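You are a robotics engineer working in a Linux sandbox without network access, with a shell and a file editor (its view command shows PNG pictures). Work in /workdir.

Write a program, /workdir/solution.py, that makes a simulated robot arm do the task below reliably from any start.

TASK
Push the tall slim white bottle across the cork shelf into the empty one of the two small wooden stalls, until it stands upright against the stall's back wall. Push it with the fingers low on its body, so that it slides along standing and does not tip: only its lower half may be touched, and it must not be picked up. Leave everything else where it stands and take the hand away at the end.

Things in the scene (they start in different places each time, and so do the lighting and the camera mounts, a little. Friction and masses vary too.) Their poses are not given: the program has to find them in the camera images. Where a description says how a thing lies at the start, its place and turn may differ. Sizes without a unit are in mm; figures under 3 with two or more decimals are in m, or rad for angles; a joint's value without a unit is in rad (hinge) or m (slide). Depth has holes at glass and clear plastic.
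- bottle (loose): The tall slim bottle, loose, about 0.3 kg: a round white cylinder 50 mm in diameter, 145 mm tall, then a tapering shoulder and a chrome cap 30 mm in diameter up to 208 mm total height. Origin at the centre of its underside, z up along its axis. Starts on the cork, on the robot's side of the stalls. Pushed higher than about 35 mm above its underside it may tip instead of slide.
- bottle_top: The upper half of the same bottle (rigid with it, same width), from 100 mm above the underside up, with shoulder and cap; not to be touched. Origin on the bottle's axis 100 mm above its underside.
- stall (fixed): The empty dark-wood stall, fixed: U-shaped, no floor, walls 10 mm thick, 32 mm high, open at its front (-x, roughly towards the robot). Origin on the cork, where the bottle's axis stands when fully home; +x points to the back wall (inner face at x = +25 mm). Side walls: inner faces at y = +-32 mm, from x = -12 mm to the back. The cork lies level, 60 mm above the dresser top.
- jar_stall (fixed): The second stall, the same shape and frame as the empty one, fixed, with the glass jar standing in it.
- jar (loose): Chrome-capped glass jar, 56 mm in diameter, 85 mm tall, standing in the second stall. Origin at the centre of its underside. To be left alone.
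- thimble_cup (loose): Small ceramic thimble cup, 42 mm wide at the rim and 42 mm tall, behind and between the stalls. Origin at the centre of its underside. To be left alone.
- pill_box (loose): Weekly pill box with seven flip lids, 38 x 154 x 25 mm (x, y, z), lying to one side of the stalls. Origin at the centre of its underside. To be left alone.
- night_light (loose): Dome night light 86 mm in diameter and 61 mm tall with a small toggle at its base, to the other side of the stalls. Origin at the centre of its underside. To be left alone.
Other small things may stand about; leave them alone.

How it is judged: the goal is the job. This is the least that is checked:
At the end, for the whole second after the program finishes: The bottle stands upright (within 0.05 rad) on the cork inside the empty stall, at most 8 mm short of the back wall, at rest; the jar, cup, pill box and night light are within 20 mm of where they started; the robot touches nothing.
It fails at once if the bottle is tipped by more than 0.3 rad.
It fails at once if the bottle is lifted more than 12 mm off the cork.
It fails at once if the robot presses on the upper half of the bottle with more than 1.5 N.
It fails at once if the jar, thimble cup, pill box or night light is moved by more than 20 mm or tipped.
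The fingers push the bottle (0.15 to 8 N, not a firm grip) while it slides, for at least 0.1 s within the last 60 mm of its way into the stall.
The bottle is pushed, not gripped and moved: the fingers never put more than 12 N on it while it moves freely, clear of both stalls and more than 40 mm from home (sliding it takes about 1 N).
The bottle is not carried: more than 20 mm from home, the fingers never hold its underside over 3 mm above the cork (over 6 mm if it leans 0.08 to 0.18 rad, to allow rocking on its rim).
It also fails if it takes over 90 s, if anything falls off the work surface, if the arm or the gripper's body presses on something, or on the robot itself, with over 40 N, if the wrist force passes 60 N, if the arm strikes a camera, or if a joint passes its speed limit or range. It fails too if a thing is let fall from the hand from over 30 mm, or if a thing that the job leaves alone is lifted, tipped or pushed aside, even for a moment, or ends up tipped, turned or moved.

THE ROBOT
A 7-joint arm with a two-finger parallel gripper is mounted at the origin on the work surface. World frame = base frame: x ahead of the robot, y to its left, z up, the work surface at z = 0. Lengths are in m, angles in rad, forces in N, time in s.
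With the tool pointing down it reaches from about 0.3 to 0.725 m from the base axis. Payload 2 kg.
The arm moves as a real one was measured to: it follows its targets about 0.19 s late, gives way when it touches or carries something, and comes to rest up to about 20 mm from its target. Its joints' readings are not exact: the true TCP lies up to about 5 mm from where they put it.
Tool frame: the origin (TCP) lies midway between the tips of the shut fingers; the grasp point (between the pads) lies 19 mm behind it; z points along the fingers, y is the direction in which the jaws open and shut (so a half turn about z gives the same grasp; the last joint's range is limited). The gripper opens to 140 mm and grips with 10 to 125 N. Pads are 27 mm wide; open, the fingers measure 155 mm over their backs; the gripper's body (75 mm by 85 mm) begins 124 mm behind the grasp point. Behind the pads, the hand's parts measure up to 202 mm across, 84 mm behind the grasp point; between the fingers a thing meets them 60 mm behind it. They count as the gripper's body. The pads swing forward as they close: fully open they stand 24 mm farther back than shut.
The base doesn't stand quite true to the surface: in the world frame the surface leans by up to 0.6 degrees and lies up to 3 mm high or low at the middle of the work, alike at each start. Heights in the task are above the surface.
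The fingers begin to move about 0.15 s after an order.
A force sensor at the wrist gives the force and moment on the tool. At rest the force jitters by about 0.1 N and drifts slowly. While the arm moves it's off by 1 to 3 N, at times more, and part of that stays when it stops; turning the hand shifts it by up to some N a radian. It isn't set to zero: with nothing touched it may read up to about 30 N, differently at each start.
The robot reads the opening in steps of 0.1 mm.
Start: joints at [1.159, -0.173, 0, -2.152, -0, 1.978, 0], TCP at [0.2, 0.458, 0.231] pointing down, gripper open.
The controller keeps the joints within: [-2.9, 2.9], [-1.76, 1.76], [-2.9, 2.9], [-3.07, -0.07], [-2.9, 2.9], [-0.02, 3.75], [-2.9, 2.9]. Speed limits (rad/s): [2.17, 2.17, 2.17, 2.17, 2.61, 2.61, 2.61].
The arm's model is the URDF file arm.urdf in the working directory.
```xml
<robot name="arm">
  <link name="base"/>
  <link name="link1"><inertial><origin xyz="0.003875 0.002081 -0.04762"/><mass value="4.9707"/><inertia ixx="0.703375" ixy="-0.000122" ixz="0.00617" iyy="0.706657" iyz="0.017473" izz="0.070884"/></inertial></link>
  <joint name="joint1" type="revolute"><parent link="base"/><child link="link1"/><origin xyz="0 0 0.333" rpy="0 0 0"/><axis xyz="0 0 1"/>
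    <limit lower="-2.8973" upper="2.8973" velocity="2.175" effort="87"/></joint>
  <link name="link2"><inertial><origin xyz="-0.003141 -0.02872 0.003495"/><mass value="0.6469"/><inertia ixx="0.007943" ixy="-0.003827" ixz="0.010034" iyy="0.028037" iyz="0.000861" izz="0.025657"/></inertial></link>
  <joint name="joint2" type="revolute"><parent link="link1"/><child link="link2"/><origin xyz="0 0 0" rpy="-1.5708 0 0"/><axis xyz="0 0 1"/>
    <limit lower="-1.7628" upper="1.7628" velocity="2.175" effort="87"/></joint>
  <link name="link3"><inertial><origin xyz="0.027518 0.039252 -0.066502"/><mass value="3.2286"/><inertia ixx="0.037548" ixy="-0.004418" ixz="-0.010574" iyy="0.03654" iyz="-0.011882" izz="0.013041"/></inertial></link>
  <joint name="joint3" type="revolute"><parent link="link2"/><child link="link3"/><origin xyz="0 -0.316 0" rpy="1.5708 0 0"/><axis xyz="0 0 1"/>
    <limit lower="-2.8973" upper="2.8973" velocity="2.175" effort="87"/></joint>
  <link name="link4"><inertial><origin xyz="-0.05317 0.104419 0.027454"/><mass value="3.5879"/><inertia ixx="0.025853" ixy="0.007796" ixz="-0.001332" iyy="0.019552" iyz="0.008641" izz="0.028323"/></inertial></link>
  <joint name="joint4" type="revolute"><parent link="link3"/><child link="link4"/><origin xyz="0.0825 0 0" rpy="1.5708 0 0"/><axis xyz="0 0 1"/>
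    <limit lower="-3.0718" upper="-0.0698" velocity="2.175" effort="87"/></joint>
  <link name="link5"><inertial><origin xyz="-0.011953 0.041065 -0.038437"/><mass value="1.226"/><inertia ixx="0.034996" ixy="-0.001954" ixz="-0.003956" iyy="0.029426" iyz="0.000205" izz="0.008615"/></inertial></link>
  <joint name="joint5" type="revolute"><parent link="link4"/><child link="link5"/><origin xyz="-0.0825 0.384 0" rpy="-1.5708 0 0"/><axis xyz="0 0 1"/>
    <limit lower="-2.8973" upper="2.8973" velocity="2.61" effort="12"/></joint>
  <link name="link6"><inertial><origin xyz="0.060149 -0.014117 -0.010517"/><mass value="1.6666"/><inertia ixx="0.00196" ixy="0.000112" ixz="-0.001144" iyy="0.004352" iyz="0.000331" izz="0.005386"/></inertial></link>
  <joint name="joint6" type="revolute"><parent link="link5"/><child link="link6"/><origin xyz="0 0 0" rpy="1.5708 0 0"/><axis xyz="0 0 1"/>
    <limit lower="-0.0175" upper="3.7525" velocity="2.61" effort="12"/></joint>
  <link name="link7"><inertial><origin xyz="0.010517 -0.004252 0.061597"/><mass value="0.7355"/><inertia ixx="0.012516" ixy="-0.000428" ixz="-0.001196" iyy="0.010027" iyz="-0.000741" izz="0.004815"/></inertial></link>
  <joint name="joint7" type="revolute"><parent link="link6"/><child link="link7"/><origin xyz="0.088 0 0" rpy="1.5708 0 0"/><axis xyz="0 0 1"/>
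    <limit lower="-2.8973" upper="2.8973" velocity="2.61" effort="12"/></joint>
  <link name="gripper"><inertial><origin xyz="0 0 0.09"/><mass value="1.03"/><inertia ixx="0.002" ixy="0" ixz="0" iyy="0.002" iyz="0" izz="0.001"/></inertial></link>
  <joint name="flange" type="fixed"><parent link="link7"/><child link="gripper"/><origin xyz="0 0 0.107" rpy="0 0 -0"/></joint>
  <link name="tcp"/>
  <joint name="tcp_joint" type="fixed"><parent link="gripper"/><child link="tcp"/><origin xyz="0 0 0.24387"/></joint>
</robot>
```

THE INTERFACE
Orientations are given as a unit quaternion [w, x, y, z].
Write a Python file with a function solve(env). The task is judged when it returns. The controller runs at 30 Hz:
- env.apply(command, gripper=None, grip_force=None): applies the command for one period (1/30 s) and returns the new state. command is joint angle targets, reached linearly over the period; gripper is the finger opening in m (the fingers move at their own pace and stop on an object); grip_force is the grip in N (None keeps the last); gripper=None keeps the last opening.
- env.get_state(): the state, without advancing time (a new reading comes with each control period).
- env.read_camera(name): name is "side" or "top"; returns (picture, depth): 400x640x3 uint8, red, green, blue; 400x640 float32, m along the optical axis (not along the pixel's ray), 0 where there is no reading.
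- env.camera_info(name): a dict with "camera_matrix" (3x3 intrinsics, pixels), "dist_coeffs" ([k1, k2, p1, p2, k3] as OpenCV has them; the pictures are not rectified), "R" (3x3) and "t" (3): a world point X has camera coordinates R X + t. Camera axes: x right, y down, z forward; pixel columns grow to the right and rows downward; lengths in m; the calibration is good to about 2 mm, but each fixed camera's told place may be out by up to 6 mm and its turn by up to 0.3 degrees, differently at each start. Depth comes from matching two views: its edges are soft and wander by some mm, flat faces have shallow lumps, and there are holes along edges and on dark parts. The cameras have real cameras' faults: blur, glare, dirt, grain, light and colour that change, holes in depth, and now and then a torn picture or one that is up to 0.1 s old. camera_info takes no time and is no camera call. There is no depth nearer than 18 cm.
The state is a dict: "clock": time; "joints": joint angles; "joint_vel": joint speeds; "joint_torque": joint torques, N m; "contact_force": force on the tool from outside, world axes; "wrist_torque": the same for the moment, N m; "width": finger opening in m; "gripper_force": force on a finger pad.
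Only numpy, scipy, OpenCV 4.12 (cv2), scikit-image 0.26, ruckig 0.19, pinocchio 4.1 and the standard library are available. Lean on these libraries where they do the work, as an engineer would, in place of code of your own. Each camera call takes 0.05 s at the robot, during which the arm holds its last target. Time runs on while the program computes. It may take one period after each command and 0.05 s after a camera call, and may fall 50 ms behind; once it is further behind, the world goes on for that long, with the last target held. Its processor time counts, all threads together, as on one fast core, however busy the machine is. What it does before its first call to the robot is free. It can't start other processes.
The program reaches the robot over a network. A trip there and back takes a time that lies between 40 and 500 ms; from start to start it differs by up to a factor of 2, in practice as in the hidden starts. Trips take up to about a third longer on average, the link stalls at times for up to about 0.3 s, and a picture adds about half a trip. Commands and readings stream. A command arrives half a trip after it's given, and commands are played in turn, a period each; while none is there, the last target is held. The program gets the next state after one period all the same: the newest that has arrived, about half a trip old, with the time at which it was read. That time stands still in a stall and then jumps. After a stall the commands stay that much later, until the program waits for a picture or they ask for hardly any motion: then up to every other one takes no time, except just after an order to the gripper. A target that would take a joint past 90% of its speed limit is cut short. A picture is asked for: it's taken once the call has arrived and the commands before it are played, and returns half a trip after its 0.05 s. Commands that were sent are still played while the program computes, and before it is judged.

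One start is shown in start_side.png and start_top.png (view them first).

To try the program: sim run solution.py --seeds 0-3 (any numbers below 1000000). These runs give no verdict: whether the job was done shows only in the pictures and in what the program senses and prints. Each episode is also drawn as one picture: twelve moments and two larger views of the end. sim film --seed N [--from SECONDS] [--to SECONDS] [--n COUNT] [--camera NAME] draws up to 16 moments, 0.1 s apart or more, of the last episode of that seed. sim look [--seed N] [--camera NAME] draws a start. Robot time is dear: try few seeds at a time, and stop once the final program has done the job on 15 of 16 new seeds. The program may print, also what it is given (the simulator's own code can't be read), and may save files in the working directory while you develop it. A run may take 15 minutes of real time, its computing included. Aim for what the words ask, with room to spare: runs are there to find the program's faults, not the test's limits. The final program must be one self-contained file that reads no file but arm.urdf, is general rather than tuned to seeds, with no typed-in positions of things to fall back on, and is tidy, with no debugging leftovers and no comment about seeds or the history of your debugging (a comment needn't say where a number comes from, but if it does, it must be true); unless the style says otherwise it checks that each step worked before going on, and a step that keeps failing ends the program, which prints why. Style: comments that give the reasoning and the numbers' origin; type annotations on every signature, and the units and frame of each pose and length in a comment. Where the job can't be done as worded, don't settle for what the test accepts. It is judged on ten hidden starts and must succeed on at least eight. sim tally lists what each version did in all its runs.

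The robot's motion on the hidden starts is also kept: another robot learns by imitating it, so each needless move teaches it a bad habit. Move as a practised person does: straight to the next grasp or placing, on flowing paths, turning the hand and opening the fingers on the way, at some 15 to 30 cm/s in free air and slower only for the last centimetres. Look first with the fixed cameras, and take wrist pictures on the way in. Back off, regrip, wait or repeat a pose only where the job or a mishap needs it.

View /workdir/start_side.png

View /workdir/start_top.png

```bash
cd /workdir; ls -la; sim --help; sim run --help; sim look --help; sim film --help; nproc
```

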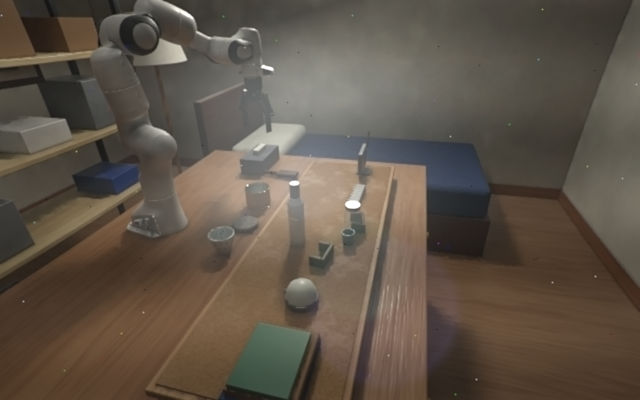

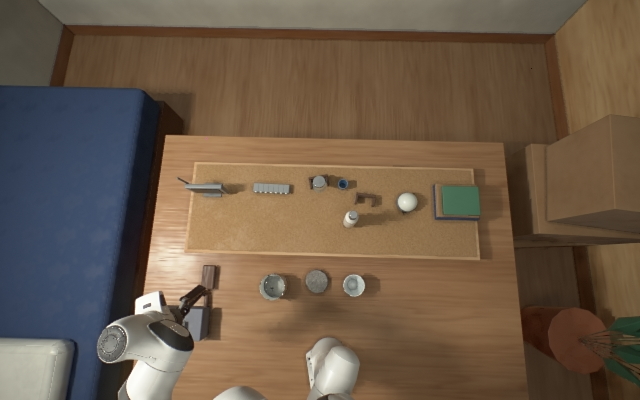

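```text
total 520
drwxr-xr-x  3 agent agent   4096 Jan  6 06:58 .
drwxr-xr-x 23 root  root    4096 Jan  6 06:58 ..
-rw-r--r--  1 agent agent   3564 Jan  1  1970 arm.urdf
drwxr-xr-x  2 agent agent   4096 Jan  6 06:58 pics
-rw-r--r--  1 agent agent 266850 Jan  1  1970 start_side.png
-rw-r--r--  1 agent agent 244841 Jan  1  1970 start_top.png
usage: sim [-h] {run,look,film,tally} ...

positional arguments:
  {run,look,film,tally}

options:
  -h, --help            show this help message and exit
usage: sim run [-h] [--seeds SEEDS] [--film] program

positional arguments:
  program

options:
  -h, --help     show this help message and exit
  --seeds SEEDS
  --film
usage: sim look [-h] [--seed SEED] [--camera CAMERA]

options:
  -h, --help       show this help message and exit
  --seed SEED
  --camera CAMERA
usage: sim film [-h] [--seed SEED] [--from START] [--to STOP] [--n N]
                [--camera CAMERA]

options:
  -h, --help       show this help message and exit
  --seed SEED
  --from START
  --to STOP
  --n N
  --camera CAMERA
4
```

```bash
cd /workdir; mkdir -p data; cat > cap.py <<'E'
import numpy as np, pickle, time, os
def solve(env):
    out={}
    for n in ("top","side"):
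        out[n+"_info"]=env.camera_info(n); out[n]=[]
    s=env.get_state(); print(s)
    for i in range(4):
        for n in ("top","side"):
            out[n].append(env.read_camera(n)); print(n,env.get_state()["clock"],end="; ")
    out["state"]=s
    k=len(os.listdir("data"))
    pickle.dump(out,open("data/c%d_%d.pkl"%(k,int(abs(out["top_info"]["t"][0])*1e5)),"wb"))
    print(out["top_info"],out["side_info"])
E
sim run cap.py --seeds 0-5; ls data pics
```

```text
seed 0: ran (2.68 s)
  peaks (forces smoothed over 0.04 s; joint_speed as a share of its limit): {'wrist_N': 0.03, 'joint_speed': 0.0}
  printed:
    {'clock': 0.0, 'joints': array([ 1.15898524e+00, -1.73244317e-01,  2.79946337e-05, -2.15486814e+00,
           -1.27464868e-07,  1.97850577e+00,  2.75616371e-05]), 'joint_vel': array([-0.00221846, -0.00072044, -0.00156304, -0.00027926,  0.00100832,
            0.00364261,  0.00035304]), 'joint_torque': array([ -0.05097539, -25.95388272,  -0.14496589,  24.30555942,
             0.64134193,   2.66413345,   0.06178426]), 'contact_force': array([  4.83147318,   9.15938567, -15.33388783]), 'wrist_torque': array([ 0.21814656, -0.2871063 , -0.1050349 ]), 'gripper_force': 0.0, 'width': 0.13996799999999998}
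    top 0.1333; side 0.2667; top 0.475; side 0.6417; top 0.8167; side 0.9917; top 1.1667; side 1.3417; {'camera_matrix': array([[290.2,   0. , 323.4],
           [  0. , 290.2, 203. ],
           [  0. ,   0. ,   1. ]]), 'dist_coeffs': array([0., 0., 0., 0., 0.]), 'R': array([[-2.43261326e-02, -9.99683483e-01, -6.41658725e-03],
           [-9.74224900e-01,  2.51455089e-02, -2.24173030e-01],
           [ 2.24263424e-01,  7.97936218e-04, -9.74528235e-01]]), 't': array([0.02292779, 0.63002466, 1.14532934])} {'camera_matrix': array([[352.73333333,   0.        , 319.5       ],
           [  0.        , 352.73333333, 199.5       ],
           [  0.        ,   0.        ,   1.        ]]), 'dist_coeffs': array([-0.05,  0.06,  0.  ,  0.  ,  0.  ]), 'R': array([[ 0.9709125 ,  0.23913521,  0.01196926],
           [ 0.12065424, -0.44546512, -0.88713211],
           [-0.20681263,  0.8627718 , -0.46136034]]), 't': array([-0.60148936,  0.05900313,  1.32412798])}
seed 1: ran (2.48 s)
  peaks (forces smoothed over 0.04 s; joint_speed as a share of its limit): {'wrist_N': 0.03, 'joint_speed': 0.0}
  printed:
    {'clock': 0.0, 'joints': array([ 1.15900294e+00, -1.73228095e-01,  3.30927562e-06, -2.15488576e+00,
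            4.87279759e-06,  1.97855259e+00, -7.42531471e-06]), 'joint_vel': array([-0.00188714,  0.00012099,  0.00275964,  0.0016808 ,  0.00129273,
            0.00192281,  0.00100215]), 'joint_torque': array([ -0.04425163, -25.9038516 ,  -0.12091411,  24.36511589,
             0.68590903,   2.68334891,   0.06100091]), 'contact_force': array([ 1.32897856, -8.82224913, -3.95648779]), 'wrist_torque': array([-0.0931099 ,  0.02561464, -0.10839646]), 'gripper_force': 0.0, 'width': 0.13996799999999998}
    top 0.1083; side 0.2667; top 0.4167; side 0.5583; top 0.7083; side 0.8583; top 1.0083; side 1.15; {'camera_matrix': array([[290.2,   0. , 323.4],
           [  0. , 290.2, 203. ],
           [  0. ,   0. ,   1. ]]), 'dist_coeffs': array([0., 0., 0., 0., 0.]), 'R': array([[-0.03872296, -0.99915133, -0.01404096],
           [-0.97198872,  0.04092261, -0.23143739],
           [ 0.23181557,  0.00468571, -0.97274847]]), 't': array([0.04775368, 0.62566143, 1.16488343])} {'camera_matrix': array([[352.73333333,   0.        , 319.5       ],
           [  0.        , 352.73333333, 199.5       ],
           [  0.        ,   0.        ,   1.        ]]), 'dist_coeffs': array([-0.05,  0.06,  0.  ,  0.  ,  0.  ]), 'R': array([[ 0.97460542,  0.22282482, -0.0222118 ],
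           [ 0.08662807, -0.46663965, -0.88019487],
           [-0.20649417,  0.85591853, -0.47409242]]), 't': array([-0.59998559,  0.08215106,  1.32028416])}
seed 2: ran (2.43 s)
  peaks (forces smoothed over 0.04 s; joint_speed as a share of its limit): {'wrist_N': 0.03, 'joint_speed': 0.0}
  printed:
    {'clock': 0.0, 'joints': array([ 1.15902677e+00, -1.73227489e-01,  1.46937230e-05, -2.15486979e+00,
           -1.43852634e-05,  1.97856679e+00,  4.37121864e-06]), 'joint_vel': array([ 0.00145961,  0.00102498,  0.00167117, -0.00193103,  0.00101304,
            0.00076675,  0.00030178]), 'joint_torque': array([-5.18779675e-02, -2.59497745e+01, -1.95689582e-01,  2.43050137e+01,
            6.55048495e-01,  2.66752899e+00,  7.66768376e-03]), 'contact_force': array([ -0.36236956,  -3.28755089, -13.18316985]), 'wrist_torque': array([ 0.12525209,  0.18018894, -0.04997853]), 'gripper_force': 0.0, 'width': 0.13996799999999998}
    top 0.1167; side 0.25; top 0.3917; side 0.5333; top 0.6667; side 0.8167; top 0.95; side 1.0917; {'camera_matrix': array([[290.2,   0. , 323.4],
           [  0. , 290.2, 203. ],
           [  0. ,   0. ,   1. ]]), 'dist_coeffs': array([0., 0., 0., 0., 0.]), 'R': array([[-0.09723527, -0.99526012, -0.00160961],
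           [-0.96894934,  0.09503392, -0.2282668 ],
           [ 0.22733781, -0.02063596, -0.97359729]]), 't': array([0.06965752, 0.63036188, 1.17092058])} {'camera_matrix': array([[352.73333333,   0.        , 319.5       ],
           [  0.        , 352.73333333, 199.5       ],
           [  0.        ,   0.        ,   1.        ]]), 'dist_coeffs': array([-0.05,  0.06,  0.  ,  0.  ,  0.  ]), 'R': array([[ 0.97201163,  0.23440805,  0.01569231],
           [ 0.13010529, -0.48147913, -0.86674706],
           [-0.19561697,  0.84452988, -0.49850104]]), 't': array([-0.61022921,  0.04296219,  1.32371211])}
seed 3: ran (2.68 s)
  peaks (forces smoothed over 0.04 s; joint_speed as a share of its limit): {'wrist_N': 0.03, 'joint_speed': 0.0}
  printed:
    {'clock': 0.0, 'joints': array([ 1.15900960e+00, -1.73230674e-01, -2.98574469e-06, -2.15487181e+00,
            2.86962153e-05,  1.97854326e+00,  9.95278895e-06]), 'joint_vel': array([ 2.76948479e-04,  1.47213934e-03, -1.33743346e-04, -1.40350067e-03,
           -8.46512616e-05, -1.17555748e-03,  6.31772209e-06]), 'joint_torque': array([-1.08333178e-03, -2.59284095e+01, -1.69568882e-01,  2.42593226e+01,
            6.53747777e-01,  2.69656832e+00,  7.14426161e-02]), 'contact_force': array([4.35074675, 0.05084485, 0.53978553]), 'wrist_torque': array([ 0.00144075, -0.06243594, -0.03458464]), 'gripper_force': 0.0, 'width': 0.13996799999999998}
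    top 0.1333; side 0.3; top 0.475; side 0.65; top 0.825; side 0.9917; top 1.1667; side 1.3417; {'camera_matrix': array([[290.2,   0. , 323.4],
           [  0. , 290.2, 203. ],
           [  0. ,   0. ,   1. ]]), 'dist_coeffs': array([0., 0., 0., 0., 0.]), 'R': array([[ 0.02299487, -0.99968739, -0.00981672],
           [-0.97999649, -0.02059815, -0.19794593],
           [ 0.19768184,  0.01417209, -0.98016378]]), 't': array([0.02101154, 0.61178722, 1.18711231])} {'camera_matrix': array([[352.73333333,   0.        , 319.5       ],
           [  0.        , 352.73333333, 199.5       ],
           [  0.        ,   0.        ,   1.        ]]), 'dist_coeffs': array([-0.05,  0.06,  0.  ,  0.  ,  0.  ]), 'R': array([[ 0.97129548,  0.23763773,  0.01064911],
           [ 0.12024443, -0.45186272, -0.88394647],
           [-0.20524709,  0.8598537 , -0.46746683]]), 't': array([-0.58819452,  0.06490328,  1.29970058])}
seed 4: ran (2.75 s)
  peaks (forces smoothed over 0.04 s; joint_speed as a share of its limit): {'wrist_N': 0.03, 'joint_speed': 0.0}
  printed:
    {'clock': 0.0, 'joints': array([ 1.15900711e+00, -1.73227350e-01,  9.69531507e-06, -2.15485761e+00,
            8.56517962e-06,  1.97854205e+00, -2.84589787e-05]), 'joint_vel': array([-6.07837507e-04, -7.88227023e-04, -7.26783252e-04,  2.55089523e-04,
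            7.84314004e-04, -2.50840586e-04,  4.43246350e-07]), 'joint_torque': array([-3.39234285e-02, -2.59902649e+01, -1.87851880e-01,  2.43141888e+01,
            6.30987996e-01,  2.73339396e+00, -4.45235065e-03]), 'contact_force': array([-10.90553008,  -0.97428314,  -3.26302533]), 'wrist_torque': array([ 0.01884808,  0.33021305, -0.11519166]), 'gripper_force': 0.0, 'width': 0.13996799999999998}
    top 0.1333; side 0.325; top 0.5; side 0.6833; top 0.8667; side 1.05; top 1.2333; side 1.4; {'camera_matrix': array([[290.2,   0. , 323.4],
           [  0. , 290.2, 203. ],
           [  0. ,   0. ,   1. ]]), 'dist_coeffs': array([0., 0., 0., 0., 0.]), 'R': array([[ 8.27223575e-02, -9.96572626e-01,  1.11146568e-04],
           [-9.69139109e-01, -8.04711749e-02, -2.33010252e-01],
           [ 2.32220583e-01,  1.91674409e-02, -9.72474272e-01]]), 't': array([-0.02482815,  0.62946529,  1.16740688])} {'camera_matrix': array([[352.73333333,   0.        , 319.5       ],
           [  0.        , 352.73333333, 199.5       ],
           [  0.        ,   0.        ,   1.        ]]), 'dist_coeffs': array([-0.05,  0.06,  0.  ,  0.  ,  0.  ]), 'R': array([[ 0.96149723,  0.27477106,  0.0048932 ],
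           [ 0.13304176, -0.44982112, -0.88315392],
           [-0.24046407,  0.84980105, -0.46905778]]), 't': array([-0.56524336,  0.0592826 ,  1.37351005])}
seed 5: ran (2.33 s)
  peaks (forces smoothed over 0.04 s; joint_speed as a share of its limit): {'wrist_N': 0.03, 'joint_speed': 0.0}
  printed:
    {'clock': 0.0, 'joints': array([ 1.15901093e+00, -1.73246119e-01,  5.09272097e-06, -2.15489880e+00,
            1.19277310e-05,  1.97851981e+00, -3.38201605e-05]), 'joint_vel': array([-0.00106405, -0.00179048,  0.00100236, -0.00031458,  0.00091404,
           -0.00265456, -0.00131318]), 'joint_torque': array([-1.30555704e-02, -2.60024166e+01, -1.41997558e-01,  2.42362936e+01,
            6.21959761e-01,  2.65510384e+00,  8.22012055e-02]), 'contact_force': array([  2.04325786, -10.75409081,  -2.12181243]), 'wrist_torque': array([-0.63746133, -0.20801215,  0.45798147]), 'gripper_force': 0.0, 'width': 0.13996799999999998}
    top 0.1; side 0.2333; top 0.3583; side 0.4833; top 0.6167; side 0.75; top 0.875; side 1.0083; {'camera_matrix': array([[290.2,   0. , 323.4],
           [  0. , 290.2, 203. ],
           [  0. ,   0. ,   1. ]]), 'dist_coeffs': array([0., 0., 0., 0., 0.]), 'R': array([[-0.10140977, -0.99481781, -0.00732003],
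           [-0.97009492,  0.10051524, -0.22093559],
           [ 0.22052643, -0.0153039 , -0.97526093]]), 't': array([0.07316195, 0.61711313, 1.16159611])} {'camera_matrix': array([[352.73333333,   0.        , 319.5       ],
           [  0.        , 352.73333333, 199.5       ],
           [  0.        ,   0.        ,   1.        ]]), 'dist_coeffs': array([-0.05,  0.06,  0.  ,  0.  ,  0.  ]), 'R': array([[ 0.97520386,  0.22049431, -0.01896533],
           [ 0.08543428, -0.45413771, -0.88682576],
           [-0.20415291,  0.86321561, -0.46171462]]), 't': array([-0.58755052,  0.10441405,  1.31871113])}
6 run
data:
c0_6965.pkl
c1_2292.pkl
c2_2101.pkl
c3_4775.pkl
c4_7316.pkl
c5_2482.pkl

pics:
```

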